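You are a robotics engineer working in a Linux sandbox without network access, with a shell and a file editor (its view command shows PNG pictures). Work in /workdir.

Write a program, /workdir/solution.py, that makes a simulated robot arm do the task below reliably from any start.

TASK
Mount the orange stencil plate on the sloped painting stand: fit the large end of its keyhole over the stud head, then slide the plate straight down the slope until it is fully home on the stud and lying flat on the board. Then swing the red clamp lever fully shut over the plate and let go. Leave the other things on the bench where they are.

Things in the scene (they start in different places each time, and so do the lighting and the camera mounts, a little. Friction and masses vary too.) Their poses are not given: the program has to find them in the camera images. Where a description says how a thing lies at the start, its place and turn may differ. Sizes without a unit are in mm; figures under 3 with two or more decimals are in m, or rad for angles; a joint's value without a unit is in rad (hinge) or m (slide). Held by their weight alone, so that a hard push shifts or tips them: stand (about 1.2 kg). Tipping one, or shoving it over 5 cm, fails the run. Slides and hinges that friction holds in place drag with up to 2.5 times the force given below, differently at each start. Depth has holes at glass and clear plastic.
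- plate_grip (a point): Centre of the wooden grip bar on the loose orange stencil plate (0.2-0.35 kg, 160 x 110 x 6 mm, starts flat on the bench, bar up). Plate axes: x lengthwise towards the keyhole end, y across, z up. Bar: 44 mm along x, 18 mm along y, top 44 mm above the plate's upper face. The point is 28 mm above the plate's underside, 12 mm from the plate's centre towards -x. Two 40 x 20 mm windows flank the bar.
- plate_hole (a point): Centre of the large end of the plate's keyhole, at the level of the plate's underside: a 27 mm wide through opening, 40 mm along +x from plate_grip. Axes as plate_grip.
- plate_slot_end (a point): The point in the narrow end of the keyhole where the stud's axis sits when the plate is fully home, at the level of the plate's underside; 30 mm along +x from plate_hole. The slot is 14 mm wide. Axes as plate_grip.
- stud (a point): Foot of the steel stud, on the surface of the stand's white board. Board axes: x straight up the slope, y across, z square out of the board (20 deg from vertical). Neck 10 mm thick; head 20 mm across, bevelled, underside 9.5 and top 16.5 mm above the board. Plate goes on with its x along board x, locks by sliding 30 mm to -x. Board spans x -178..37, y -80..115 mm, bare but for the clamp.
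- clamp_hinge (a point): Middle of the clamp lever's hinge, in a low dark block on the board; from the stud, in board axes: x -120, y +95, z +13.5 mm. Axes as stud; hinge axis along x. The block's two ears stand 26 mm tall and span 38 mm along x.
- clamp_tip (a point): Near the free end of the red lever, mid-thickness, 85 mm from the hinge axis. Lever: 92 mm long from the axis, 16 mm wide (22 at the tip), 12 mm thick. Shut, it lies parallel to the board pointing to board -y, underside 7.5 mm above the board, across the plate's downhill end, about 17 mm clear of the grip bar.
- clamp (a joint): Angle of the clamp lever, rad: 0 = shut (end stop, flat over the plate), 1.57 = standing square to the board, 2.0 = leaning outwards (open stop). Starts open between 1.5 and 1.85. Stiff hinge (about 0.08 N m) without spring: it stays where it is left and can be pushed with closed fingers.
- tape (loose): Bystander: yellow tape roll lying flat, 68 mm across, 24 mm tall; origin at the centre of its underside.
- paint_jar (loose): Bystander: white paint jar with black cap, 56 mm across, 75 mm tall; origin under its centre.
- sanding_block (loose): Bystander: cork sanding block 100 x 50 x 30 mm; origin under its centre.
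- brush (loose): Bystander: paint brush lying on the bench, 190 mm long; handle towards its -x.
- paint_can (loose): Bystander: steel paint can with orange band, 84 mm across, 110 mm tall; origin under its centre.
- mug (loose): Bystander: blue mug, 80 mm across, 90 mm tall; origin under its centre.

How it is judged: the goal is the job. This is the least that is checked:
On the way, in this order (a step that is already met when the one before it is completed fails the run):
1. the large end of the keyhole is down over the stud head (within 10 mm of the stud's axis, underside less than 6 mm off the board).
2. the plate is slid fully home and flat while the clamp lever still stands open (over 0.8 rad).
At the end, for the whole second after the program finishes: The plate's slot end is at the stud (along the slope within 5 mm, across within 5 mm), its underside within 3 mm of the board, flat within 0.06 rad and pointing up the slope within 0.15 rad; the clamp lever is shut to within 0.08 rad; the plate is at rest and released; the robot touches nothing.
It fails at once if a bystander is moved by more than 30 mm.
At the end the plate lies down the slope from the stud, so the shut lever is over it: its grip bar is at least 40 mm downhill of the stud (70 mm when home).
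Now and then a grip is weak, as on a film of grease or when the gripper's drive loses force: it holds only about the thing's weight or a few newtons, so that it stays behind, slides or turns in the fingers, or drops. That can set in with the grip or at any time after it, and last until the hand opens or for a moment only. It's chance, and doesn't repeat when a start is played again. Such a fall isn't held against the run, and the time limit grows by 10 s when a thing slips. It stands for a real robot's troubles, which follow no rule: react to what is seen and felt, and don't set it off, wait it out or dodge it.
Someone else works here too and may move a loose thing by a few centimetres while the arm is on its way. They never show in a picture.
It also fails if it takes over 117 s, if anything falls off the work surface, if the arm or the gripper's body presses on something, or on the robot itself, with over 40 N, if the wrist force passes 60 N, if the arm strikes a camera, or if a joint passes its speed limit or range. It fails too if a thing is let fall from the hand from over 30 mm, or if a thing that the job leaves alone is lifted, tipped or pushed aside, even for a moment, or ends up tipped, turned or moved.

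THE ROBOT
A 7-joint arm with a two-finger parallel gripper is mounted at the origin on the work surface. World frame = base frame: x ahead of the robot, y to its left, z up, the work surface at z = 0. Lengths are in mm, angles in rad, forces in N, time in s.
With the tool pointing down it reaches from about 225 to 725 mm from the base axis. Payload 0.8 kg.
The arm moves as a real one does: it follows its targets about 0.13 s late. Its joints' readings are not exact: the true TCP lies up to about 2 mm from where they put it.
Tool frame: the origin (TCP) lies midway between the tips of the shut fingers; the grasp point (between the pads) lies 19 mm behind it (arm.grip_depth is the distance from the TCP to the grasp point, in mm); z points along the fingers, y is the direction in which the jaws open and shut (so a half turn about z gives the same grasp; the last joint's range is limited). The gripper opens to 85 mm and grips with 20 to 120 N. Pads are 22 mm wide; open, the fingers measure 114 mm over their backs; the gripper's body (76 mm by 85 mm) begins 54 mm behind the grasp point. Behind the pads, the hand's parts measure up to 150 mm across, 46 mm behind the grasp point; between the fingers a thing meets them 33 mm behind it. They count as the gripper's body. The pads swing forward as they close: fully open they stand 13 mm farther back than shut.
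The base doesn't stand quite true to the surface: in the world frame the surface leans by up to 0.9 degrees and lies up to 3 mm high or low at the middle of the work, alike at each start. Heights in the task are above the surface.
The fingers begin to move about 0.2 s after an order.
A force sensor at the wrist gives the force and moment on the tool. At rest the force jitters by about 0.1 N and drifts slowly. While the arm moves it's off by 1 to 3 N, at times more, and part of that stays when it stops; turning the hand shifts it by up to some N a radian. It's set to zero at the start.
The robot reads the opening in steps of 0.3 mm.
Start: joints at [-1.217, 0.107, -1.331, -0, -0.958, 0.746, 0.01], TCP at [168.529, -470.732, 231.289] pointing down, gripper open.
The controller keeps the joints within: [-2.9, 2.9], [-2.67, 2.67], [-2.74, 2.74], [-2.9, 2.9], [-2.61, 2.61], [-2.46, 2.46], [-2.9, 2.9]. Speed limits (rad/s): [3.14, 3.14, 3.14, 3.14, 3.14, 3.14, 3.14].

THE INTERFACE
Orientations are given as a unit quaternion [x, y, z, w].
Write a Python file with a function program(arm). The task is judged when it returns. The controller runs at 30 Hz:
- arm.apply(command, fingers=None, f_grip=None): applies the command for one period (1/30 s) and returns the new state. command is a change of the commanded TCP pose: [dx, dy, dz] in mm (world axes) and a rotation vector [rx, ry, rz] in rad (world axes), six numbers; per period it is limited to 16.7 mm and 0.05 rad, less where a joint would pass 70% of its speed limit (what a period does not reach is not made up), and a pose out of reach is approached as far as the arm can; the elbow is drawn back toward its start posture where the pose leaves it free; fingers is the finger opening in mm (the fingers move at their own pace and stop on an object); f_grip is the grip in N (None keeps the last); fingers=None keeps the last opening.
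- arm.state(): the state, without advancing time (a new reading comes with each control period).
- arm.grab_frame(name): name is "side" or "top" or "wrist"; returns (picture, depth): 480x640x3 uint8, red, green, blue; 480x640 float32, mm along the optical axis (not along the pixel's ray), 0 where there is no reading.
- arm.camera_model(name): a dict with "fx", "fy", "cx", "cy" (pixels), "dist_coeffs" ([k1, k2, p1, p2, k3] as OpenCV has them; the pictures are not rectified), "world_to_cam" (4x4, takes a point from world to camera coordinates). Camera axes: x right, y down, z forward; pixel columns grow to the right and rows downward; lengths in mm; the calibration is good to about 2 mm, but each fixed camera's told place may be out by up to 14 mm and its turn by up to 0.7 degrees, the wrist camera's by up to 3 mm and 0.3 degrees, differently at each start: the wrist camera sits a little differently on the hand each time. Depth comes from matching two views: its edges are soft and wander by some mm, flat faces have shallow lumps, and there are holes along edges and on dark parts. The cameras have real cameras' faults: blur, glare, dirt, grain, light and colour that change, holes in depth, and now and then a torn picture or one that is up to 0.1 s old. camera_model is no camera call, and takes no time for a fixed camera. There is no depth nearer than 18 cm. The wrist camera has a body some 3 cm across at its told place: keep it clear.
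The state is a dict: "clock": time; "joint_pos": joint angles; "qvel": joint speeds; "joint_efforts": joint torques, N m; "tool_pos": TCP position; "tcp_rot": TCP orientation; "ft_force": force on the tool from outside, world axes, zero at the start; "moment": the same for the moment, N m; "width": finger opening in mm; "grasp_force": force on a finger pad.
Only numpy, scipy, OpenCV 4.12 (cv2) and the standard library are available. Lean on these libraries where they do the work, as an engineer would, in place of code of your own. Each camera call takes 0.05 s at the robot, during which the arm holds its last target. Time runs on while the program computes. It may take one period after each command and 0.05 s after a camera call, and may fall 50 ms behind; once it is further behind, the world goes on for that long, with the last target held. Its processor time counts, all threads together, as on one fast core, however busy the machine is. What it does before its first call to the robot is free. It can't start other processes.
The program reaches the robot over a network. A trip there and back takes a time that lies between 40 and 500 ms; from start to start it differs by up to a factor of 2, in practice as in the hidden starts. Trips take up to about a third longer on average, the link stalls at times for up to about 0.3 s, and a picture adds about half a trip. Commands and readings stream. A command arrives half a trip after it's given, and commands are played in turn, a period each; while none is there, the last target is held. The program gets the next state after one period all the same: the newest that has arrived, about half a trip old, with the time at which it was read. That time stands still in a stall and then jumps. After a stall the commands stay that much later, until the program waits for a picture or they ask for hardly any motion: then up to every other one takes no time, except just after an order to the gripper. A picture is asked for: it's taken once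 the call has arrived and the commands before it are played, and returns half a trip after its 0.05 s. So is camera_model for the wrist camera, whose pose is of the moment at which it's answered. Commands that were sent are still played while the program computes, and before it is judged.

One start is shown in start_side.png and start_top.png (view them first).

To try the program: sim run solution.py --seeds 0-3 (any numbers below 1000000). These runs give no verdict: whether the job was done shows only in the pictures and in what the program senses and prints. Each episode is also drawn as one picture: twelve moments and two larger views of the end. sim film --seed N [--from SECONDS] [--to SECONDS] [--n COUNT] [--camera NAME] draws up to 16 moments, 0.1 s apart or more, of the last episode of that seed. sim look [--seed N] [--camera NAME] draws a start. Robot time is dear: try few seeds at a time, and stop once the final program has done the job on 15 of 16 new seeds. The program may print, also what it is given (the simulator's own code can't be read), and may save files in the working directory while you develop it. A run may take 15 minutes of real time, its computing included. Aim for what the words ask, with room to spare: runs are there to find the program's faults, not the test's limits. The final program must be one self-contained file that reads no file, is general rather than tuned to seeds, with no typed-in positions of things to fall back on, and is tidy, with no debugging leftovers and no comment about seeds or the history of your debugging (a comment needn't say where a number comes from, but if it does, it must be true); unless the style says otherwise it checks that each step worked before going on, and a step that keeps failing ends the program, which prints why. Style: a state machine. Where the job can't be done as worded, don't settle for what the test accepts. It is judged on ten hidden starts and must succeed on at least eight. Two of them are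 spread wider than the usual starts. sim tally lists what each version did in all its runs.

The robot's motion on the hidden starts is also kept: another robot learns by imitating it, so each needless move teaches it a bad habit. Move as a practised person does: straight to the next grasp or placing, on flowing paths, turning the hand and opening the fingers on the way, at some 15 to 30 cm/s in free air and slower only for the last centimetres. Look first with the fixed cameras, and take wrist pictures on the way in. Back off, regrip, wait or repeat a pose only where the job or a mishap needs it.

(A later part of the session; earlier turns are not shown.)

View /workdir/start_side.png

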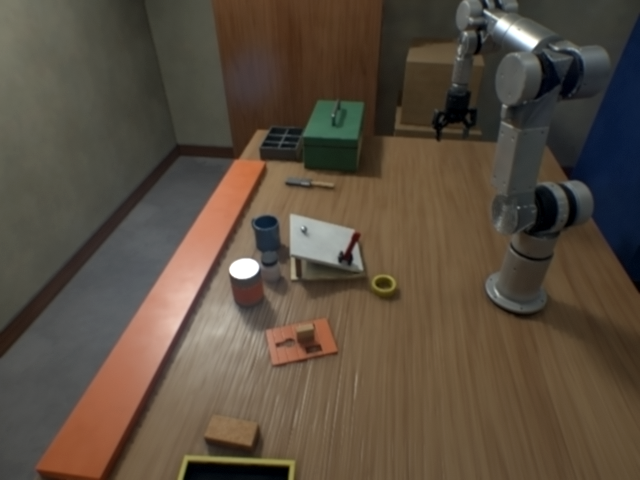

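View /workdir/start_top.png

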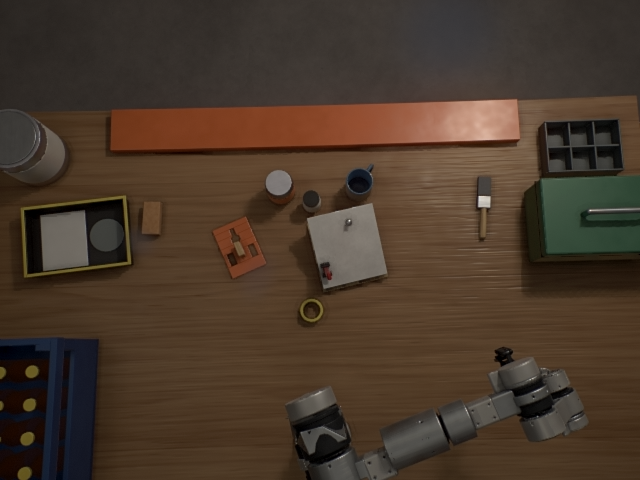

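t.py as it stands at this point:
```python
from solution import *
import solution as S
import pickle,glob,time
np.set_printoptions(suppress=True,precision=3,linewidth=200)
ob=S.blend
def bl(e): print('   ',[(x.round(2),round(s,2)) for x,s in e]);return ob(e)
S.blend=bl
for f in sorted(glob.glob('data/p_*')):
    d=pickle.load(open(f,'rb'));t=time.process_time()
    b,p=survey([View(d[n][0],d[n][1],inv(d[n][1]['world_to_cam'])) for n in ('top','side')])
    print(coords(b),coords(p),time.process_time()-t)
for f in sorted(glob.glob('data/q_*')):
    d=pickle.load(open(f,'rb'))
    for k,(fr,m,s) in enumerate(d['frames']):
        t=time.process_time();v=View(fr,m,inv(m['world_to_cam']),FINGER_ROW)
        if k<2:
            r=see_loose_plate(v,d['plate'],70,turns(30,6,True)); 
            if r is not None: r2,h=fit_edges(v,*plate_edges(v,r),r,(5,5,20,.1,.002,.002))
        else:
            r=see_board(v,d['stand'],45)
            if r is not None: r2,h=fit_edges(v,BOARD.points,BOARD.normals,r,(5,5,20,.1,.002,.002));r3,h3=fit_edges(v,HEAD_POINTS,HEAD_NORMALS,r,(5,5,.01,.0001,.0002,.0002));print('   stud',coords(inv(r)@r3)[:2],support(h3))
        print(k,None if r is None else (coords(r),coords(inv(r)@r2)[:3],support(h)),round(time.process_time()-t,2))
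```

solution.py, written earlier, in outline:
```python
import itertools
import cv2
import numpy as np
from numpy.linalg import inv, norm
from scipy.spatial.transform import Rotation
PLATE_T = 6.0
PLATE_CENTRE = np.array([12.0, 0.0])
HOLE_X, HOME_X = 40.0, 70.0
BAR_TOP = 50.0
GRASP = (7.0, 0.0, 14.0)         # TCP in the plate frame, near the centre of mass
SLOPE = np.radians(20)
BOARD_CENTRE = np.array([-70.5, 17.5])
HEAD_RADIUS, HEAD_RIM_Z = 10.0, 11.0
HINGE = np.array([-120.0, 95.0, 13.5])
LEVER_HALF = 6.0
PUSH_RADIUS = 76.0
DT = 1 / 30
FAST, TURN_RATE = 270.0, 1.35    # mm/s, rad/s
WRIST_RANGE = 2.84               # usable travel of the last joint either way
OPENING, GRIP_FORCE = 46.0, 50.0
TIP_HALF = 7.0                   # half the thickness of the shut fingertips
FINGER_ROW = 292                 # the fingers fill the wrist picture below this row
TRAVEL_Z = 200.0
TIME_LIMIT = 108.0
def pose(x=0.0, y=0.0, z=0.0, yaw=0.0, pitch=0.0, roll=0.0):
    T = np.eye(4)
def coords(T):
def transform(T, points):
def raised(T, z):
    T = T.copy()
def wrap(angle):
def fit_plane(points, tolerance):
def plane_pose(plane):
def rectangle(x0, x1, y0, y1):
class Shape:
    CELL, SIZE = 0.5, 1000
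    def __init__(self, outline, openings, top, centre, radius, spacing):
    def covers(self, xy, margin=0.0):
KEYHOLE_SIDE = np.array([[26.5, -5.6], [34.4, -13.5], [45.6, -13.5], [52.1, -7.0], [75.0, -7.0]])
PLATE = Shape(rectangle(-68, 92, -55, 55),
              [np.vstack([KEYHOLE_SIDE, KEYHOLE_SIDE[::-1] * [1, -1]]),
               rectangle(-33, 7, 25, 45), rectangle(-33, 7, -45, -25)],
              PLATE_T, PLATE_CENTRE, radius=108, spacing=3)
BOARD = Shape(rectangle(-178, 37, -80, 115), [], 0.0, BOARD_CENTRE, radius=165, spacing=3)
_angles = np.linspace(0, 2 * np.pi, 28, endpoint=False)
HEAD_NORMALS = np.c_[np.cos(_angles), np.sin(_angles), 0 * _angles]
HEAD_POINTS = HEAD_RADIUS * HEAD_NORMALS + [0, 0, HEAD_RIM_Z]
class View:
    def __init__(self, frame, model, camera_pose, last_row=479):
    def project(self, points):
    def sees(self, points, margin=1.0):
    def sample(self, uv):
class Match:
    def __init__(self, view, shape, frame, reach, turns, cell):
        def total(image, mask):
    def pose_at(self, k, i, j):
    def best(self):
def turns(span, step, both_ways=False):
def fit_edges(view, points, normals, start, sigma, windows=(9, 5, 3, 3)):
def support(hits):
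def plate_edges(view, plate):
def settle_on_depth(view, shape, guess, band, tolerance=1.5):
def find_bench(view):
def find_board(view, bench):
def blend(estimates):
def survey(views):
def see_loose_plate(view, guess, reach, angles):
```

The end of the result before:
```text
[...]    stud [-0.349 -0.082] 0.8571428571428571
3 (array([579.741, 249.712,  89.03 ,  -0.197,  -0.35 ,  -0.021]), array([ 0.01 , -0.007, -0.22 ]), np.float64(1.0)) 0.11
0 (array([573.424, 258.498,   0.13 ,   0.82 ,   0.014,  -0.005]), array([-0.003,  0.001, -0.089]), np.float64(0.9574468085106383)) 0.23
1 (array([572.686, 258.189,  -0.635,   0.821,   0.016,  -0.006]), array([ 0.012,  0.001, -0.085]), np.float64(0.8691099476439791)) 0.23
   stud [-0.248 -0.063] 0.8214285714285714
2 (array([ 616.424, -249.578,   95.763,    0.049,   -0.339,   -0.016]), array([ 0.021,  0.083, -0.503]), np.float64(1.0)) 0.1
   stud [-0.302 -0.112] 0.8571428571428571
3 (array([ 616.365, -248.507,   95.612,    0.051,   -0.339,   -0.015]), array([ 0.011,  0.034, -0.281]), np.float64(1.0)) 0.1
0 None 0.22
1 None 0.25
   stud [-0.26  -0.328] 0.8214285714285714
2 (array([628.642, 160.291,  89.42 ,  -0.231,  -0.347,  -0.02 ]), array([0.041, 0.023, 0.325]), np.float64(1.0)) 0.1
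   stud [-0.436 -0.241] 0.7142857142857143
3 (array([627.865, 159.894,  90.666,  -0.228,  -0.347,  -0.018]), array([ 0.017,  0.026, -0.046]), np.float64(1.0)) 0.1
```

```bash
cd /workdir; cat > tail.py <<'E'

import pickle as _pk, time as _tm
class _Rec:
    def __init__(s,a): s.a=a; s.log=[]; s.frames=[]; s.job=None
    def __getattr__(s,n): return getattr(s.a,n)
    def apply(s,c,f=None,g=None):
        st=s.a.apply(c,f,g); s.log.append((s.job.robot.target.copy(),f,st,s.job.board)); return st
    def grab_frame(s,n):
        fr=s.a.grab_frame(n); j=s.job
        s.frames.append(dict(name=n,fr=fr,st=s.a.state(),board=j.board,plate=j.plate,in_hand=j.in_hand,i=len(s.log),model=None if n=='wrist' else s.a.camera_model(n))); return fr
def program(arm):
    r=_Rec(arm); j=r.job=Job(r)
    try: j.run()
    finally:
        name="data/r_%d.pkl"%(_tm.time_ns()//1000%10**10); print(name)
        _pk.dump(dict(log=r.log,frames=r.frames,model=j.robot.wrist_model,mount=getattr(j.robot,'mount',None)),open(name,"wb"))
E
cat > dev.sh <<'E'
cat solution.py tail.py > dev.py; sim run dev.py --seeds $1
E
sh dev.sh 0-2
```

```text
seed 0: ran (29.16 s, 0.69 s of it while the program computed)
  peaks (forces smoothed over 0.04 s; joint_speed as a share of its limit): {'wrist_N': 19.51, 'joint_speed': 0.2}
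  printed:
      0.0 s  survey
      0.0 s  approach
      4.9 s  grasp
      6.9 s  carry
      9.2 s  sight_stand
     10.0 s  align
     11.6 s  insert
    DBG insert True 1.5510895962313356
     13.3 s  slide
    DBG slide False True [-6.92288490e+01  1.68016217e-02  1.78693023e+00 -2.16944815e-03
     -2.12749450e-03  7.78092446e-04]
     16.4 s  clamp
     20.4 s  press
    DBG press True [-1.20346082e+02  2.61098653e+01  1.85264402e+01 -1.30300840e-04
      1.55636359e-03 -1.24444975e-03]
     22.6 s  verify
             the stand is not seen for the last check
     23.4 s  verify
             the stand is not seen for the last check
     24.3 s  verify
             the stand is not seen for the last check
     25.1 s  verify
             the stand is not seen for the last check
     25.9 s  verify
             the stand is not seen for the last check
     26.7 s  verify
             the stand is not seen for the last check
    Giving up at 'verify': the stand is not seen for the last check
    data/r_862956224.pkl
seed 1: ran (25.76 s, 0.67 s of it while the program computed)
  peaks (forces smoothed over 0.04 s; joint_speed as a share of its limit): {'wrist_N': 17.31, 'joint_speed': 0.61}
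  printed:
      0.0 s  survey
      0.0 s  approach
      6.1 s  grasp
      8.2 s  carry
     11.5 s  sight_stand
     12.1 s  align
     13.5 s  insert
    DBG insert True 2.00251278380442
     14.9 s  slide
    DBG slide True True [-6.89816362e+01 -8.26868694e-01  2.30772417e+00 -1.86752462e-03
     -5.12362410e-04 -7.69848959e-04]
     17.4 s  clamp
     21.3 s  press
    DBG press True [-1.20108013e+02  2.58820943e+01  1.81378952e+01  3.55643410e-04
     -5.44425456e-04 -1.30626104e-03]
     23.6 s  verify
    DBG verify 0.8864864864864865 [-5.94303425e+01 -1.32729635e+00  7.08371108e-01  2.18924747e-03
      1.28513960e-03  9.14484736e-04] 0.009276860442247667
    Done: the plate is home on the stud and the clamp is shut.
    data/r_854843449.pkl
seed 2: ran (26.84 s, 0.63 s of it while the program computed)
  peaks (forces smoothed over 0.04 s; joint_speed as a share of its limit): {'wrist_N': 20.07, 'joint_speed': 0.67}; upsets: ['plate was moved 19 mm at 4.2 s']
  printed:
      0.0 s  survey
      0.0 s  approach
      5.6 s  grasp
      7.7 s  carry
     10.5 s  sight_stand
     11.4 s  align
     13.1 s  insert
    DBG insert True 1.9015047518297905
     14.8 s  slide
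    DBG slide False True [-7.00667792e+01 -8.91526601e-01  1.80280005e+00  1.76327403e-03
     -4.48037818e-03 -6.07562480e-05]
     18.0 s  clamp
     22.0 s  press
    DBG press True [-1.19781522e+02  2.63808458e+01  1.95811006e+01 -7.67233495e-05
      5.03964733e-04 -5.63875590e-04]
     24.3 s  verify
    DBG verify 0.7837837837837838 [-5.92296121e+01 -4.98940477e-01  5.73206217e-01  2.53332498e-03
      1.66791341e-03  1.40225668e-03] -0.0064143437861561734
    Done: the plate is home on the stud and the clamp is shut.
    data/r_853639178.pkl
seed 0 drawn, picture: /workdir/pics/film_15_0.png
seed 1 drawn, picture: /workdir/pics/film_15_1.png
seed 2 drawn, picture: /workdir/pics/film_15_2.png
3 run
```

```bash
cd /workdir; cat > show.py <<'E'
import sys,pickle
from solution import *
np.set_printoptions(suppress=True,precision=2,linewidth=200)
rows=[]
for n in sys.argv[1:]:
    d=pickle.load(open('data/r_%s.pkl'%n,'rb'))
    ims=[f['fr'][0] for f in d['frames'] if f['name']=='wrist'][:10]
    ims=[cv2.resize(i,(384,288),interpolation=cv2.INTER_AREA) for i in ims]
    while len(ims)%5: ims.append(ims[0]*0)
    rows+=[np.hstack(ims[i:i+5]) for i in range(0,len(ims),5)]
cv2.imwrite('a.png',np.vstack(rows)[...,::-1])
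E
cat > trace.py <<'E'
import sys,pickle
from solution import *
np.set_printoptions(suppress=True,precision=1,linewidth=200,floatmode='fixed')
d=pickle.load(open('data/r_%s.pkl'%sys.argv[1],'rb'));t0,t1=map(float,sys.argv[2:4]);st=int(sys.argv[4])
B=d['log'][-1][3]
for T,f,s,b in d['log'][::st]:
    if t0<s['clock']<t1: print('%.2f'%s['clock'],transform(inv(B),T[:3,3]),transform(inv(B),s['tool_pos']),s['ft_force']@B[:3,:3],s['moment']@B[:3,:3]*100,'%.1f %.1f'%(s['width'],s['grasp_force']))
E
python3 show.py 862956224 854843449 853639178; python3 trace.py 853639178 13 24.5 3
```

View /workdir/a.png

View /workdir/pics/film_15_2.png

```text
13.12 [-34.4  -3.6  41.9] [-34.0  -3.7  42.2] [-1.0  0.4 -2.4] [ 1.7 50.1 -1.5] 17.2 50.8
13.22 [-34.4  -2.9  40.1] [-33.9  -3.5  42.2] [-1.0  0.5 -2.5] [ 3.1 48.2 -2.0] 17.2 50.8
13.32 [-34.2  -1.8  36.5] [-34.0  -3.6  42.2] [-1.1  0.4 -2.5] [ 3.2 48.4 -0.4] 17.2 50.8
13.43 [-34.2  -1.5  33.3] [-33.9  -3.6  42.2] [-1.1  0.3 -2.4] [ 3.1 49.1 -0.4] 17.2 50.8
13.53 [-34.2  -1.6  30.3] [-33.9  -3.6  42.2] [-1.0  0.4 -2.5] [ 3.2 49.7 -1.1] 17.2 50.8
13.62 [-34.2  -1.6  27.3] [-33.9  -3.6  42.2] [-1.0  0.2 -2.3] [ 4.9 49.2 -1.2] 17.2 50.8
13.72 [-34.2  -1.6  24.3] [-34.2  -3.4  41.1] [-1.2  0.1 -2.0] [ 3.1 46.0 -2.4] 17.2 50.8
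13.82 [-34.2  -1.6  21.3] [-35.9  -3.2  36.4] [-1.3 -0.3 -3.0] [ 4.7 51.9 -1.1] 17.2 50.8
13.93 [-34.2  -1.6  18.8] [-35.8  -2.8  33.0] [-1.0  0.7 -2.3] [ 3.1 50.6  0.5] 17.2 50.8
14.03 [-34.2  -1.6  18.2] [-34.5  -1.7  30.9] [-1.2  0.3 -2.4] [ 5.9 45.6 -1.1] 17.2 50.8
14.12 [-34.2  -1.6  17.8] [-34.3  -1.7  28.1] [-0.8  0.5 -2.6] [ 1.6 50.3 -0.5] 17.2 50.8
14.22 [-34.2  -1.6  17.3] [-33.8  -1.3  25.5] [-1.4  0.3 -2.5] [ 2.6 48.4 -0.7] 17.2 50.8
14.32 [-34.2  -1.6  16.8] [-33.2  -0.7  23.0] [-0.8  1.0 -2.8] [ 3.1 47.4 -1.6] 17.2 50.8
14.43 [-34.2  -1.6  16.3] [-33.3  -0.7  20.4] [-0.5  0.3 -2.6] [ 4.0 47.1 -0.2] 17.2 50.8
14.53 [-34.2  -1.6  15.8] [-34.2  -1.4  18.6] [-1.7  0.1 -2.9] [ 0.6 50.6 -0.7] 17.2 50.8
14.62 [-34.2  -1.6  15.3] [-34.0  -1.2  18.3] [-1.2  0.7 -2.2] [ 5.0 48.9 -0.2] 17.2 50.8
14.72 [-34.2  -1.6  14.8] [-33.7  -1.0  18.1] [-1.0  0.3 -1.0] [ 7.1 58.8  0.4] 17.2 51.0
14.82 [-34.2  -1.6  14.3] [-33.6  -1.0  18.0] [-1.3  0.0  0.7] [ 9.8 73.1  3.1] 17.2 51.3
14.93 [-34.1  -1.6  14.8] [-33.6  -1.0  17.9] [-1.7 -0.5  3.1] [11.7 90.0  5.3] 17.2 51.6
15.03 [-33.9  -1.6  16.6] [-33.5  -0.9  17.8] [-2.1 -1.2  6.1] [ 15.8 105.8   8.4] 17.2 52.0
15.12 [-34.6  -1.6  18.1] [-33.2  -0.6  17.7] [-2.3 -1.3  8.8] [ 18.9 114.8   9.0] 17.2 52.3
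15.22 [-37.6  -1.6  18.4] [-33.0  -0.4  17.6] [-2.4 -1.7 10.1] [ 22.5 121.7  10.7] 17.2 52.5
15.32 [-41.1  -1.6  18.4] [-32.8  -0.2  17.6] [-2.5 -1.7 11.4] [ 23.6 125.1  11.3] 17.2 52.7
15.43 [-44.6  -1.6  18.4] [-32.8  -0.1  17.6] [-2.4 -1.7 11.1] [ 23.8 125.1  11.9] 17.2 52.7
15.53 [-48.1  -1.6  18.4] [-32.8  -0.1  17.6] [-2.3 -1.6  9.9] [ 24.6 123.5   9.9] 17.2 52.6
15.62 [-51.6  -1.6  18.4] [-32.9  -0.1  17.7] [-1.2 -0.3  5.1] [ 22.9 102.3   8.3] 17.2 51.9
15.72 [-55.1  -1.6  18.4] [-33.8  -0.4  18.1] [1.1 0.8 2.3] [25.7 50.0 -4.3] 17.2 51.5
15.82 [-58.6  -1.6  18.4] [-38.8  -1.1  18.0] [-0.1  0.6  3.3] [28.0 59.0 -6.7] 17.2 51.7
15.93 [-61.8  -1.6  18.4] [-42.8  -1.4  18.0] [0.8 1.2 2.4] [26.7 54.2 -5.9] 17.2 51.5
16.02 [-62.7  -1.6  18.4] [-46.8  -1.7  18.0] [0.4 0.2 1.8] [23.6 54.4 -4.3] 17.2 51.5
16.12 [-63.0  -1.6  18.4] [-50.5  -1.8  18.1] [-0.4  0.3  1.1] [20.5 52.1 -5.2] 17.2 51.4
16.23 [-63.5  -1.6  18.4] [-54.2  -1.9  18.1] [-0.0  0.1  0.9] [19.4 51.7 -3.6] 17.2 51.3
16.32 [-64.0  -1.6  18.4] [-57.8  -2.0  18.1] [0.2 0.6 0.9] [16.5 52.6 -3.9] 17.2 51.3
16.43 [-64.5  -1.6  18.4] [-61.2  -2.0  18.1] [-0.5  0.4  0.1] [14.8 53.1 -4.2] 17.2 51.2
16.52 [-65.0  -1.6  18.4] [-62.8  -2.0  18.1] [-0.5  0.2 -0.1] [15.2 53.4 -2.6] 17.2 51.3
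16.62 [-65.2  -1.6  18.4] [-62.9  -2.0  18.2] [-0.5  0.6 -0.4] [13.8 50.2 -2.0] 17.2 51.2
16.73 [-65.2  -1.6  18.4] [-63.4  -2.0  18.2] [-0.7  0.1 -0.5] [13.2 52.6 -3.2] 17.2 51.2
16.82 [-65.2  -1.6  18.4] [-63.9  -2.0  18.2] [-0.7  0.2 -0.5] [13.1 50.4 -2.7] 17.2 51.2
16.93 [-65.2  -1.6  18.4] [-63.9  -2.0  18.3] [-0.0  0.1 -0.8] [ 7.8 36.3 -0.2] 17.2 51.1
17.02 [-65.2  -1.6  18.4] [-64.0  -1.9  18.4] [ 0.7  0.1 -1.6] [ 5.6 25.8 -0.4] 17.2 51.0
17.12 [-65.2  -1.6  18.4] [-64.1  -1.9  18.4] [ 0.9  0.2 -2.0] [ 3.0 13.1 -0.4] 17.2 51.0
17.23 [-65.2  -1.6  18.4] [-64.1  -1.9  18.4] [ 1.2  0.3 -2.1] [3.2 8.1 0.0] 17.2 50.9
18.03 [-65.2  -1.6  18.4] [-64.2  -1.7  18.5] [ 3.0 -0.1 -3.0] [ -4.0 -31.1  -5.3] 17.2 50.8
18.13 [-65.2  -1.6  18.4] [-64.3  -1.7  18.6] [ 3.0  0.1 -2.8] [ -7.7 -32.6  -3.8] 17.2 50.8
18.23 [-65.2  -1.6  18.4] [-64.5  -1.6  18.6] [ 3.2 -0.1 -2.7] [ -7.1 -35.6  -5.5] 17.2 50.9
18.33 [-65.2  -1.6  18.4] [-64.6  -1.6  18.6] [ 3.2 -0.1 -2.6] [ -8.9 -38.1  -3.9] 17.2 50.9
18.43 [-65.2  -1.6  18.4] [-64.6  -1.6  18.6] [ 3.3 -0.1 -2.3] [-10.5 -40.2  -5.0] 17.2 50.9
18.53 [-65.2  -1.6  18.4] [-64.6  -1.6  18.6] [ 3.3 -0.0 -2.2] [ -8.8 -43.9  -6.4] 17.2 50.9
18.63 [-65.2  -1.6  18.4] [-65.8  -1.7  18.7] [-0.4  1.2  0.3] [ 8.1 29.1 -0.9] 21.0 0.0
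18.73 [-65.2  -1.6  18.5] [-68.3  -1.4  18.3] [-0.0  1.2 -0.0] [ 7.3 26.7 -1.1] 35.6 0.0
18.83 [-65.2  -1.6  23.2] [-67.8  -1.4  18.6] [0.6 0.9 0.0] [ 5.0 22.7 -0.9] 37.9 0.0
18.93 [-65.3  -1.6  38.5] [-68.3  -1.7  18.4] [-0.2  0.5  0.2] [ 1.6 25.3 -1.0] 37.9 0.0
19.03 [-65.4  -1.5  58.3] [-68.1  -1.3  18.6] [-0.4  0.6  0.2] [ 2.8 26.0 -1.6] 37.9 0.0
19.13 [-65.7   2.5  75.0] [-68.2  -1.7  18.4] [-0.1  0.2  0.0] [ 1.5 25.9 -1.4] 37.9 0.0
19.23 [-66.6  16.5  82.9] [-67.5  -1.5  18.6] [0.0 0.4 0.2] [ 3.6 22.3 -1.8] 37.9 0.0
19.33 [-67.7  36.0  86.3] [-67.1  -2.3  20.8] [ 0.0  0.7 -0.9] [ 6.4 23.3 -2.6] 37.9 0.0
19.43 [-68.8  55.7  89.4] [-67.5  -4.8  32.1] [-1.8  0.6 -2.4] [-0.9 29.3 -1.6] 37.9 0.0
19.53 [-70.0  75.4  92.5] [-64.5  -2.2  53.0] [0.6 0.2 0.0] [ 1.1 23.2  0.0] 37.9 0.0
19.63 [-71.2  95.1  95.5] [-63.1   2.1  72.3] [ 0.7 -1.6  0.3] [-3.7 24.3 -0.3] 37.9 0.0
19.73 [-73.8 114.7  96.7] [-63.9  13.5  83.2] [-0.3 -0.4  1.7] [-4.0 24.6 -1.3] 25.8 0.0
19.83 [-78.2 134.0  95.1] [-66.6  30.5  87.6] [ 0.1 -1.0  0.2] [ 1.9 26.4 -0.6] 10.9 0.0
19.93 [-84.2 151.2  92.7] [-69.1  49.7  90.0] [-0.8  0.4 -0.5] [ 1.7 26.2 -0.1] 0.0 0.0
20.03 [-94.8 159.2  89.8] [-70.3  69.4  92.8] [-0.1  0.1  1.5] [ 2.6 24.8 -0.8] 0.0 0.0
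20.13 [-108.6  159.7   86.5] [-71.7  89.0  95.5] [0.4 0.2 0.2] [ 1.3 25.2 -1.0] 0.0 0.0
20.23 [-117.9  155.7   83.7] [-73.6 108.8  97.2] [ 1.2  2.3 -0.2] [ 3.9 24.5 -0.7] 0.0 0.0
20.33 [-120.0  146.5   81.7] [-77.6 128.2  96.3] [ 0.8 -0.6  0.1] [ 3.4 23.5 -1.6] 0.0 0.0
20.43 [-120.0  136.0   82.3] [-83.7 145.9  93.3] [-0.1  1.2  0.2] [ 7.0 22.4 -1.0] 0.0 0.0
20.53 [-120.0  125.7   85.5] [-93.3 156.4  89.9] [ 0.2  1.8 -1.1] [12.5 21.2 -1.1] 0.0 0.0
20.63 [-120.0  115.1   88.2] [-104.8  160.1   88.1] [0.0 2.6 0.6] [ 6.3 22.2 -0.4] 0.0 0.0
20.73 [-120.0  104.2   89.3] [-116.4  157.9   84.7] [-0.8  1.8  0.2] [ 6.3 32.6 -2.0] 0.0 0.0
20.83 [-120.0   93.3   88.8] [-120.6  149.4   82.1] [-1.0  0.6  0.2] [ 3.1 27.1  0.8] 0.0 0.0
20.93 [-120.0   82.5   86.7] [-121.0  139.9   82.8] [0.4 0.3 0.3] [ 4.0 27.0 -1.6] 0.0 0.0
21.03 [-120.0   72.2   83.2] [-120.6  129.5   85.5] [0.1 1.5 1.2] [ 1.5 25.5 -1.4] 0.0 0.0
21.13 [-120.0   62.4   78.2] [-119.9  120.8   88.9] [-0.5  1.2 -0.8] [27.3 27.6 -1.1] -0.0 0.5
21.23 [-120.0   53.6   71.8] [-119.6  109.9   90.7] [-1.9  3.0 -0.4] [23.9 33.3 -2.0] -0.0 0.6
21.33 [-120.0   45.7   64.2] [-119.3   99.1   90.9] [-0.7  2.5  0.7] [28.9 34.3 -0.9] -0.0 0.6
21.43 [-120.0   39.0   55.6] [-119.1   88.5   89.7] [-0.3  1.1 -0.4] [27.5 36.2 -1.5] -0.0 0.6
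21.53 [-120.0   33.6   46.2] [-119.1   78.2   86.8] [-0.6  1.5  0.1] [25.5 37.1 -0.5] -0.0 0.6
21.63 [-120.0   30.1   38.0] [-119.1   68.2   82.5] [-2.3  1.8  1.3] [19.8 42.5  0.9] -0.0 0.6
21.73 [-120.0   28.5   32.3] [-119.0   58.4   76.5] [-0.6  0.3  3.6] [ 6.9 40.2 -2.4] -0.0 0.7
21.83 [-120.0   27.4   27.5] [-118.9   48.9   68.4] [ 1.2 -1.1  1.7] [-0.8 20.7  1.1] -0.0 0.7
21.93 [-120.0   26.6   24.2] [-119.1   40.7   59.0] [ 1.2 -0.5  1.9] [-4.1  9.7 -1.0] -0.0 0.7
22.03 [-120.0   26.4   23.3] [-119.5   35.0   49.4] [ 1.9 -0.3  1.8] [-0.3  5.1 -0.2] 0.0 0.6
22.13 [-120.0   26.4   23.1] [-119.5   31.3   41.4] [ 0.8 -0.1  2.5] [ 3.2 14.1 -0.5] -0.0 0.6
22.23 [-120.0   26.4   22.4] [-119.5   29.1   34.6] [ 0.7 -0.2  0.9] [ 4.0 10.0 -0.3] -0.0 0.5
22.33 [-120.0   26.4   21.7] [-119.5   27.8   29.5] [1.1 0.4 1.7] [ 2.1 11.9 -0.7] -0.0 0.5
22.43 [-120.0   26.4   21.0] [-119.5   27.1   25.4] [0.8 0.6 1.0] [11.1  6.2 -0.2] -0.0 0.5
22.53 [-120.0   26.4   20.3] [-119.8   26.8   23.8] [0.7 0.6 0.9] [ 9.8  9.6 -2.0] -0.0 0.5
22.63 [-120.0   26.4   19.6] [-119.8   26.7   23.5] [0.5 0.6 1.3] [ 8.2 14.6 -1.6] -0.0 0.5
22.73 [-120.0   26.4   18.9] [-119.8   26.6   22.9] [0.5 0.6 1.3] [ 8.5 14.4 -0.2] -0.0 0.5
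22.83 [-120.0   26.4   18.2] [-119.8   26.6   22.1] [0.1 0.7 1.2] [ 9.5 13.4  0.3] -0.0 0.5
22.93 [-120.0   26.4   17.5] [-119.8   26.5   21.3] [0.5 0.6 1.1] [ 9.1 13.4 -0.2] -0.0 0.5
23.03 [-120.0   26.4   16.8] [-119.8   26.4   20.6] [0.4 0.7 1.4] [10.4 12.7 -0.7] -0.0 0.5
23.13 [-120.0   26.4   16.1] [-119.8   26.3   19.9] [0.3 0.6 1.9] [ 8.8 12.8 -0.9] 0.0 0.6
23.23 [-120.0   26.4   15.4] [-119.8   26.4   19.6] [0.2 0.3 4.9] [ 2.7 21.1 -0.1] 0.0 2.3
23.33 [-120.0   26.4   14.7] [-119.8   26.4   19.6] [-0.6 -0.4  7.7] [-12.5  36.5  -1.4] 0.0 3.6
23.43 [-120.0   26.4   15.5] [-119.8   26.4   19.5] [-1.2 -1.0 10.3] [-21.1  48.3  -1.4] 0.0 4.9
23.53 [-120.0   26.4   20.8] [-119.7   26.4   19.4] [-1.6 -1.5 12.9] [-33.1  54.9  -1.2] 0.0 6.2
23.63 [-120.0   26.4   32.4] [-119.7   26.4   19.4] [-2.2 -2.1 15.6] [-44.0  66.2  -1.3] 0.0 7.5
23.73 [-120.1   26.4   47.2] [-119.7   26.4   19.3] [-2.5 -2.4 18.1] [-52.5  75.2  -0.6] 0.0 8.8
23.83 [-120.6   26.2   62.1] [-119.7   26.4   19.3] [-3.0 -3.0 20.2] [-61.5  81.3  -0.9] 0.0 9.9
23.93 [-121.8   25.9   77.1] [-119.7   26.4   19.3] [-3.1 -3.1 20.0] [-61.9  80.8  -0.4] 0.0 9.8
24.03 [-123.2   25.5   91.8] [-119.8   26.4   19.6] [-0.7  0.1  2.7] [ 0.0 35.3 -0.3] -0.0 1.3
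24.13 [-124.4   25.2  103.5] [-121.9   22.3   25.1] [ 0.7 -0.3 -0.3] [-4.3 29.7 -1.3] 0.0 0.0
24.23 [-124.9   25.0  109.1] [-121.1   24.0   40.1] [ 0.0 -0.1  1.0] [ 4.3 25.0 -1.0] 0.0 0.0
24.33 [-125.0   25.0  110.0] [-119.8   25.8   57.3] [-0.2 -0.1  1.5] [ 3.6 23.1 -0.4] 0.0 0.0
24.43 [-125.0   25.0  110.0] [-121.1   25.6   72.7] [-0.4 -0.1 -0.2] [ 2.1 24.6 -0.1] 0.0 0.0
```

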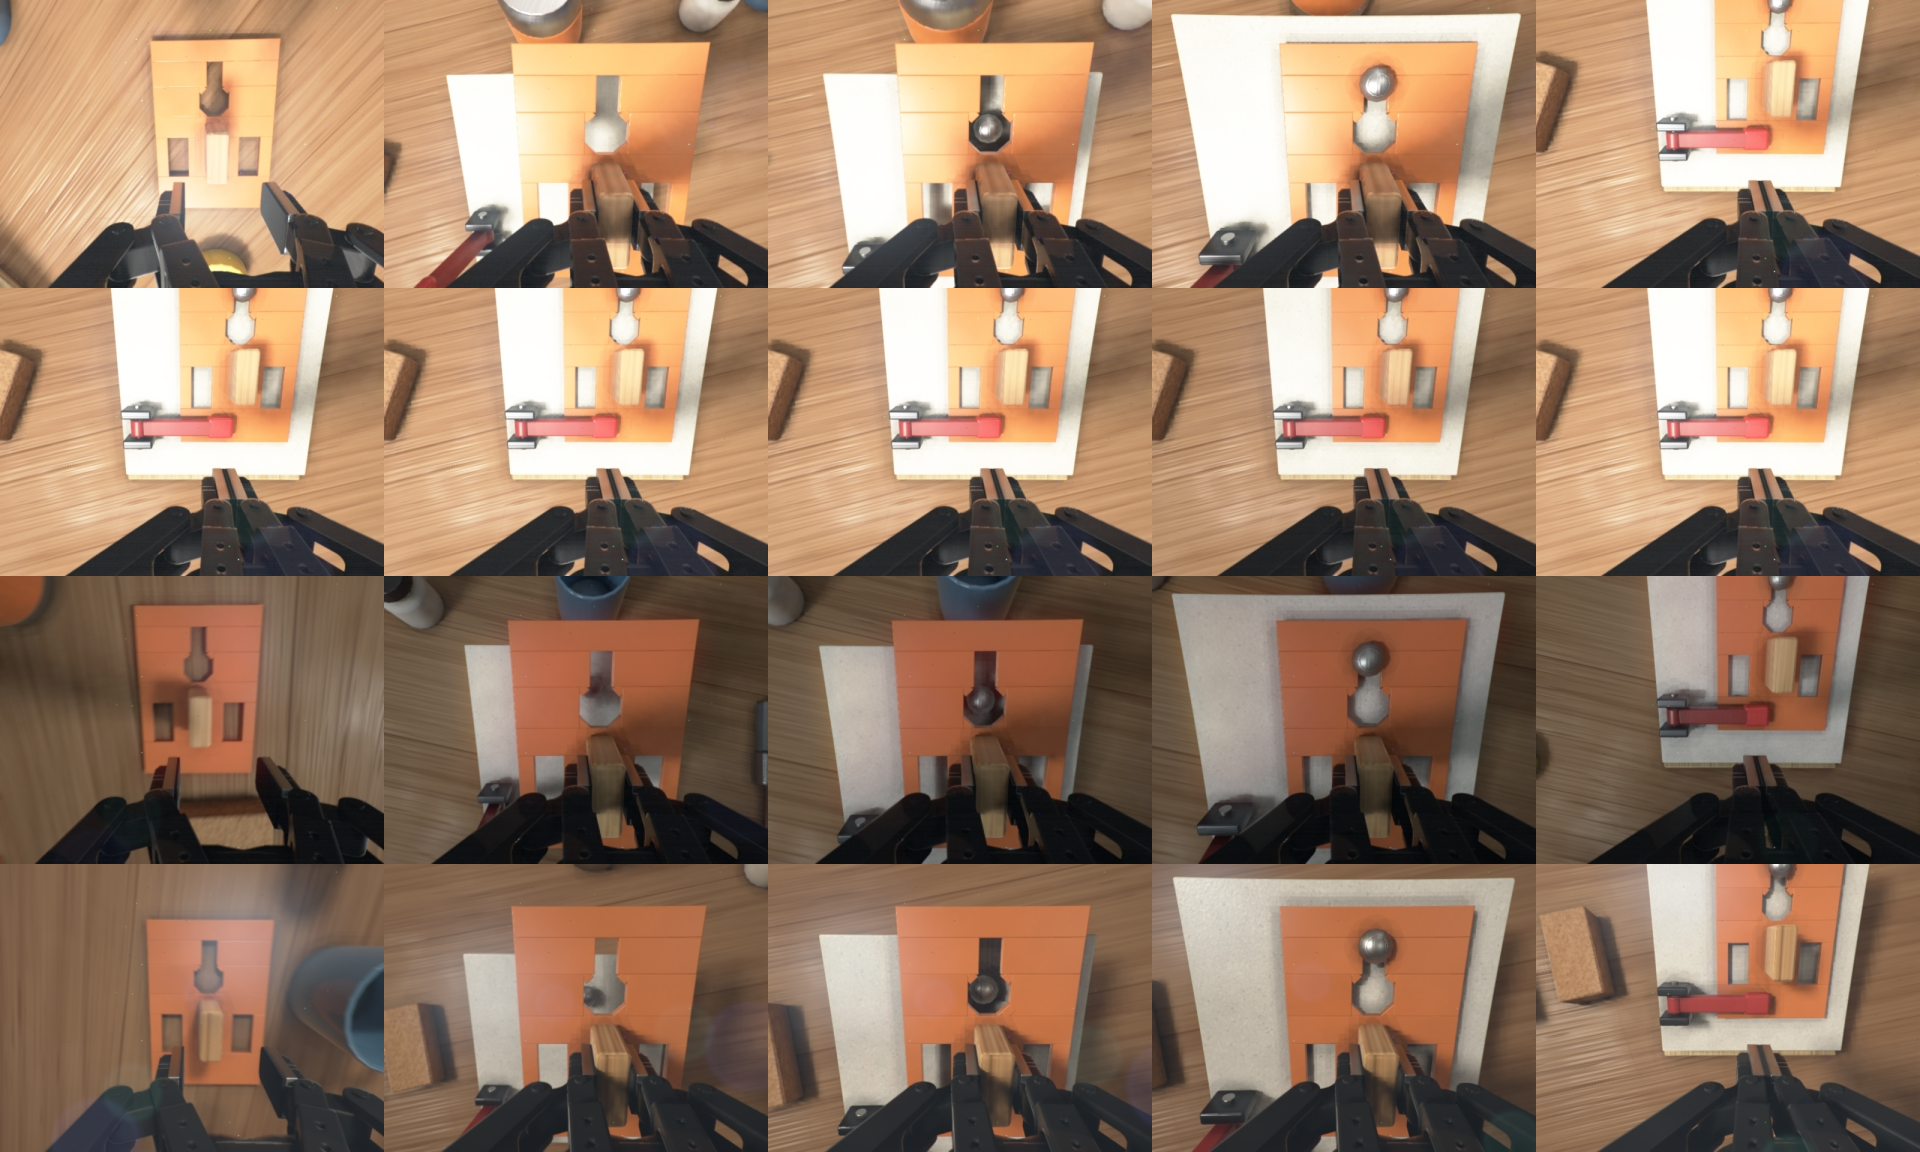

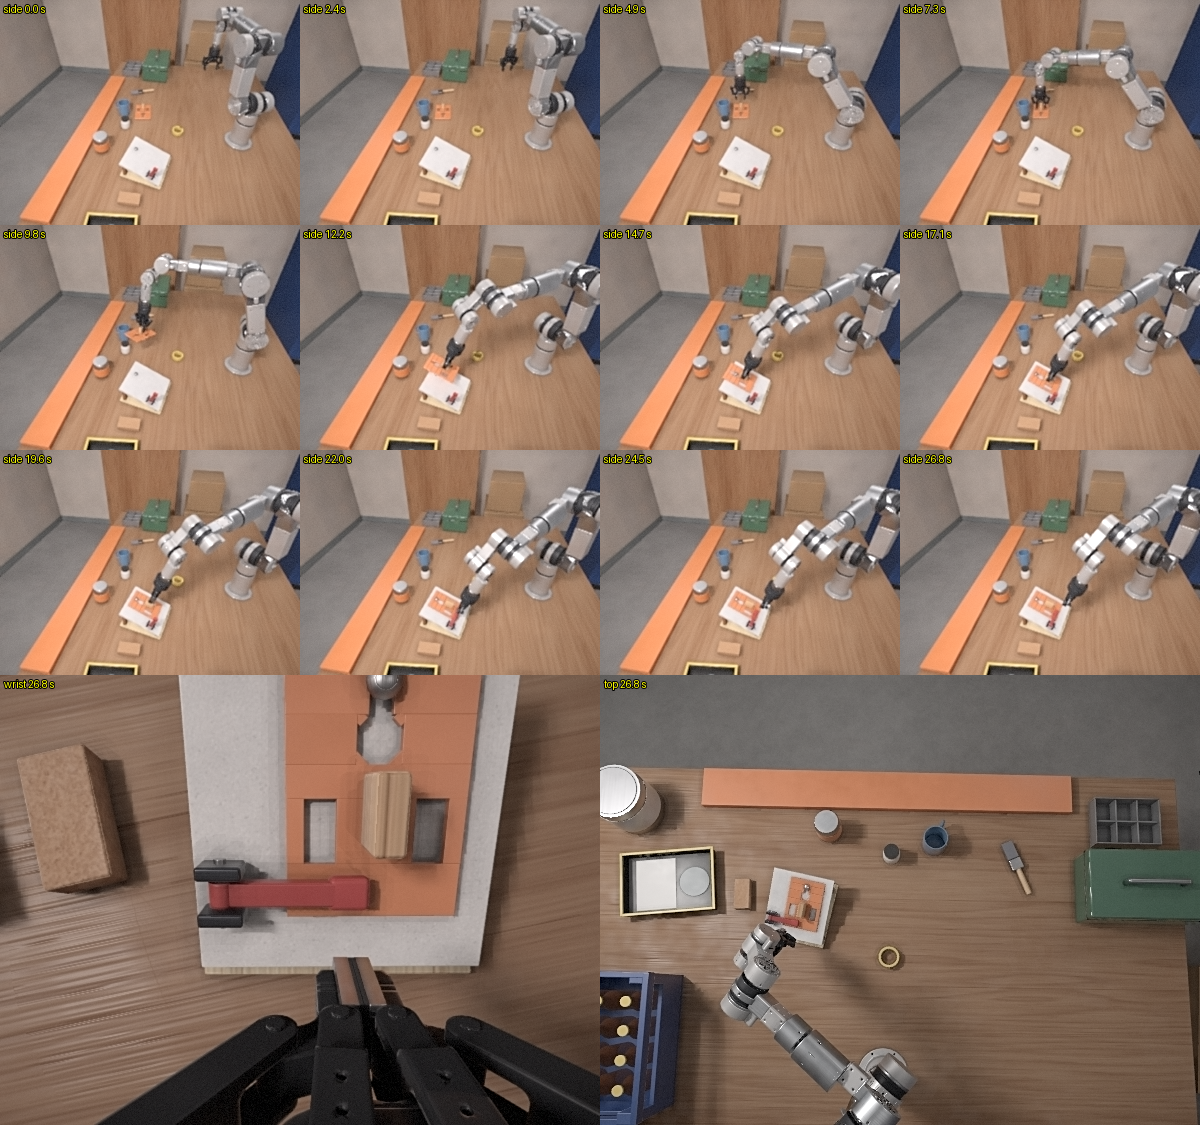

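```bash
cd /workdir; cat > t.py <<'E'
from solution import *
import pickle,glob,time
np.set_printoptions(suppress=True,precision=2,linewidth=200,floatmode='fixed')
def hand(s):
    T=np.eye(4);T[:3,:3]=Rotation.from_quat(s['tcp_rot']).as_matrix();T[:3,3]=s['tool_pos'];return T@Robot.TOOL
def c(T): q=coords(T);q[3:]=np.degrees(q[3:]);return q
for f in sorted(glob.glob('data/r_*')):
    d=pickle.load(open(f,'rb'));W=[x for x in d['frames'] if x['name']=='wrist'];print(f)
    for k,x in enumerate(W[:4]):
        H=hand(x['st']);v=View(x['fr'],d['model'],H@d['mount'],FINGER_ROW)
        nxt=d['log'][x['i']+3][2]
        print(k,'speed',abs(x['st']['qvel']).max().round(3),'later',nxt['tool_pos']-x['st']['tool_pos'],'err',x['st']['tool_pos']-d['log'][x['i']][0][:3,3])
        if k==0:
            p=see_loose_plate(v,x['plate'],70,turns(30,6,True));l=settle_on_depth(v,PLATE,p,4);print('  depth vs edge',c(inv(p)@l), 'bench',c(inv(p)@find_bench(v)@pose(*p[:2,3]))[[2,4,5]])
        else:
            p=see_held_plate(v,H@x['in_hand']);v.screen=p;b=see_board(v,x['board'],45 if k==1 else 0)
            print('  in hand',c(inv(H)@p),'prior',c(x['in_hand']),'\n  board',c(b),'plate on board',c(inv(b)@p))
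            l=settle_on_depth(v,BOARD,b,4)
            if l is not None: print('  depth vs edge',c(inv(b)@l))
            r,h=fit_edges(v,HEAD_POINTS,HEAD_NORMALS,b,(5,5,.01,.0001,.0002,.0002));print('  stud',c(inv(b)@r)[:2],np.nansum(h))
E
python3 t.py
```

```text
data/r_853639178.pkl
0 speed 0.008 later [ 0.66 -0.06  0.74] err [-0.49  0.04 -0.69]
  depth vs edge [-0.00 -0.00 -0.37 -0.00  0.01 -0.01] bench [ 1.53 -0.51 -0.43]
1 speed 0.013 later [ 0.21  0.50 -0.57] err [-0.10 -0.94  0.94]
  in hand [ -6.00   0.77 -16.42  -0.00   0.55   0.05] prior [ -6.20   0.00 -14.88   0.00  -0.11   0.00] 
  board [579.44 248.15  87.08 -11.27 -19.90  -1.71] plate on board [-21.35 -10.52  77.94   0.23   0.62   1.82]
  depth vs edge [ 0.00 -0.00 -0.02 -0.00 -0.02 -0.01]
  stud [-0.23  0.01] 8.0
2 speed 0.006 later [-0.08 -0.05 -0.12] err [0.54 0.05 0.52]
  in hand [ -6.01   0.80 -16.61  -0.03   0.34   0.08] prior [ -6.00   0.77 -16.42  -0.00   0.55   0.05] 
  board [579.42 250.39  88.97 -11.23 -19.91  -1.68] plate on board [-39.53  -1.91  26.13  -0.08  -0.24   0.01]
  depth vs edge [ 0.00  0.00  1.02  0.00 -0.13  0.42]
  stud [-0.66 -0.88] 21.0
3 speed 0.053 later [-0.09  0.02 -0.02] err [ 0.89 -0.23  0.47]
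  in hand [ -5.99   0.84 -16.68  -0.05   0.12   0.10] prior [ -6.01   0.80 -16.61  -0.03   0.34   0.08] 
  board [579.52 251.11  89.48 -11.38 -19.96  -1.59] plate on board [-70.07  -0.89   1.80   0.10  -0.26  -0.00]
  depth vs edge [ 0.00  0.00  0.28 -0.00  0.26  0.44]
  stud [ 0.03 -0.84] 24.0
data/r_854843449.pkl
0 speed 0.016 later [0.27 0.38 0.29] err [-0.33 -0.29 -0.35]
  depth vs edge [-0.00 -0.00 -0.94  0.00  0.00 -0.00] bench [ 1.24 -0.60  0.29]
1 speed 0.011 later [ 0.10 -0.31 -0.78] err [-0.27  0.32  0.64]
  in hand [ -6.80   3.40 -18.54   0.07   0.69   0.05] prior [ -6.68   0.00 -14.11   0.00  -0.03   0.00] 
  board [ 635.60 -218.53   92.85   13.44  -19.19   -0.65] plate on board [-42.47  -0.96  75.39  -0.21  -0.13   0.49]
  depth vs edge [-0.00  0.00  0.13  0.00  0.03  0.02]
  stud [0.18 0.34] 11.0
2 speed 0.002 later [-0.33  0.26 -0.46] err [ 0.20 -0.58 -0.16]
  in hand [ -6.83   3.42 -18.09   0.10   1.07   0.06] prior [ -6.80   3.40 -18.54   0.07   0.69   0.05] 
  board [ 636.04 -218.74   94.32   13.39  -19.22   -0.61] plate on board [-40.82  -0.34  27.02   0.08   0.32  -0.13]
  depth vs edge [ 0.00  0.00  1.24 -0.00 -0.09 -0.20]
  stud [-0.16 -0.10] 22.0
3 speed 0.025 later [-0.04 -0.03  0.01] err [1.18 0.03 0.08]
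  in hand [ -5.83   3.39 -18.04   0.17   1.23   0.09] prior [ -6.83   3.42 -18.09   0.10   1.07   0.06] 
  board [ 636.10 -218.01   94.17   13.54  -19.26   -0.69] plate on board [-68.98  -0.83   2.31  -0.11  -0.03  -0.04]
  depth vs edge [ 0.00  0.00  1.00 -0.00  0.04 -0.13]
  stud [ 0.04 -0.01] 25.0
data/r_862956224.pkl
0 speed 0.006 later [-0.21  0.30 -0.71] err [ 0.21 -0.29  0.66]
  depth vs edge [-0.00 -0.00 -0.65 -0.00  0.01 -0.02] bench [ 0.42  0.12 -0.16]
1 speed 0.005 later [ 0.15  0.49 -0.04] err [-0.09 -0.60  0.18]
  in hand [ -6.72   0.21 -13.49   0.09   0.19   0.03] prior [ -7.88   0.00 -14.74   0.00   0.13   0.00] 
  board [629.61 160.91  90.85 -13.30 -20.17  -0.89] plate on board [-38.87 -19.30  81.79  -1.42   0.30   0.36]
  depth vs edge [ 0.00  0.00  0.00 -0.00  0.00 -0.00]
  stud [0.00 0.00] 0.0
2 speed 0.006 later [-0.20 -0.13 -0.25] err [0.46 0.32 0.48]
  in hand [ -6.71   0.31 -13.39   0.11   0.03   0.12] prior [ -6.72   0.21 -13.49   0.09   0.19   0.03] 
  board [628.33 160.81  91.15 -13.13 -20.15  -0.92] plate on board [-38.43   1.04  27.72  -0.13  -0.21   0.11]
  depth vs edge [ 0.00 -0.00  0.44 -0.00  0.21 -0.03]
  stud [-0.67 -0.48] 20.0
3 speed 0.002 later [-0.02  0.01 -0.01] err [ 0.88 -0.01  0.42]
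  in hand [ -5.93   0.50 -13.33  -0.07   0.03   0.14] prior [ -6.71   0.31 -13.39   0.11   0.03   0.12] 
  board [628.32 161.12  91.33 -13.20 -20.14  -0.88] plate on board [-69.23   0.02   1.79  -0.12  -0.12   0.04]
  depth vs edge [-0.00  0.00 -1.53  0.00  1.41 -0.06]
  stud [ 0.13 -0.24] 24.0
```

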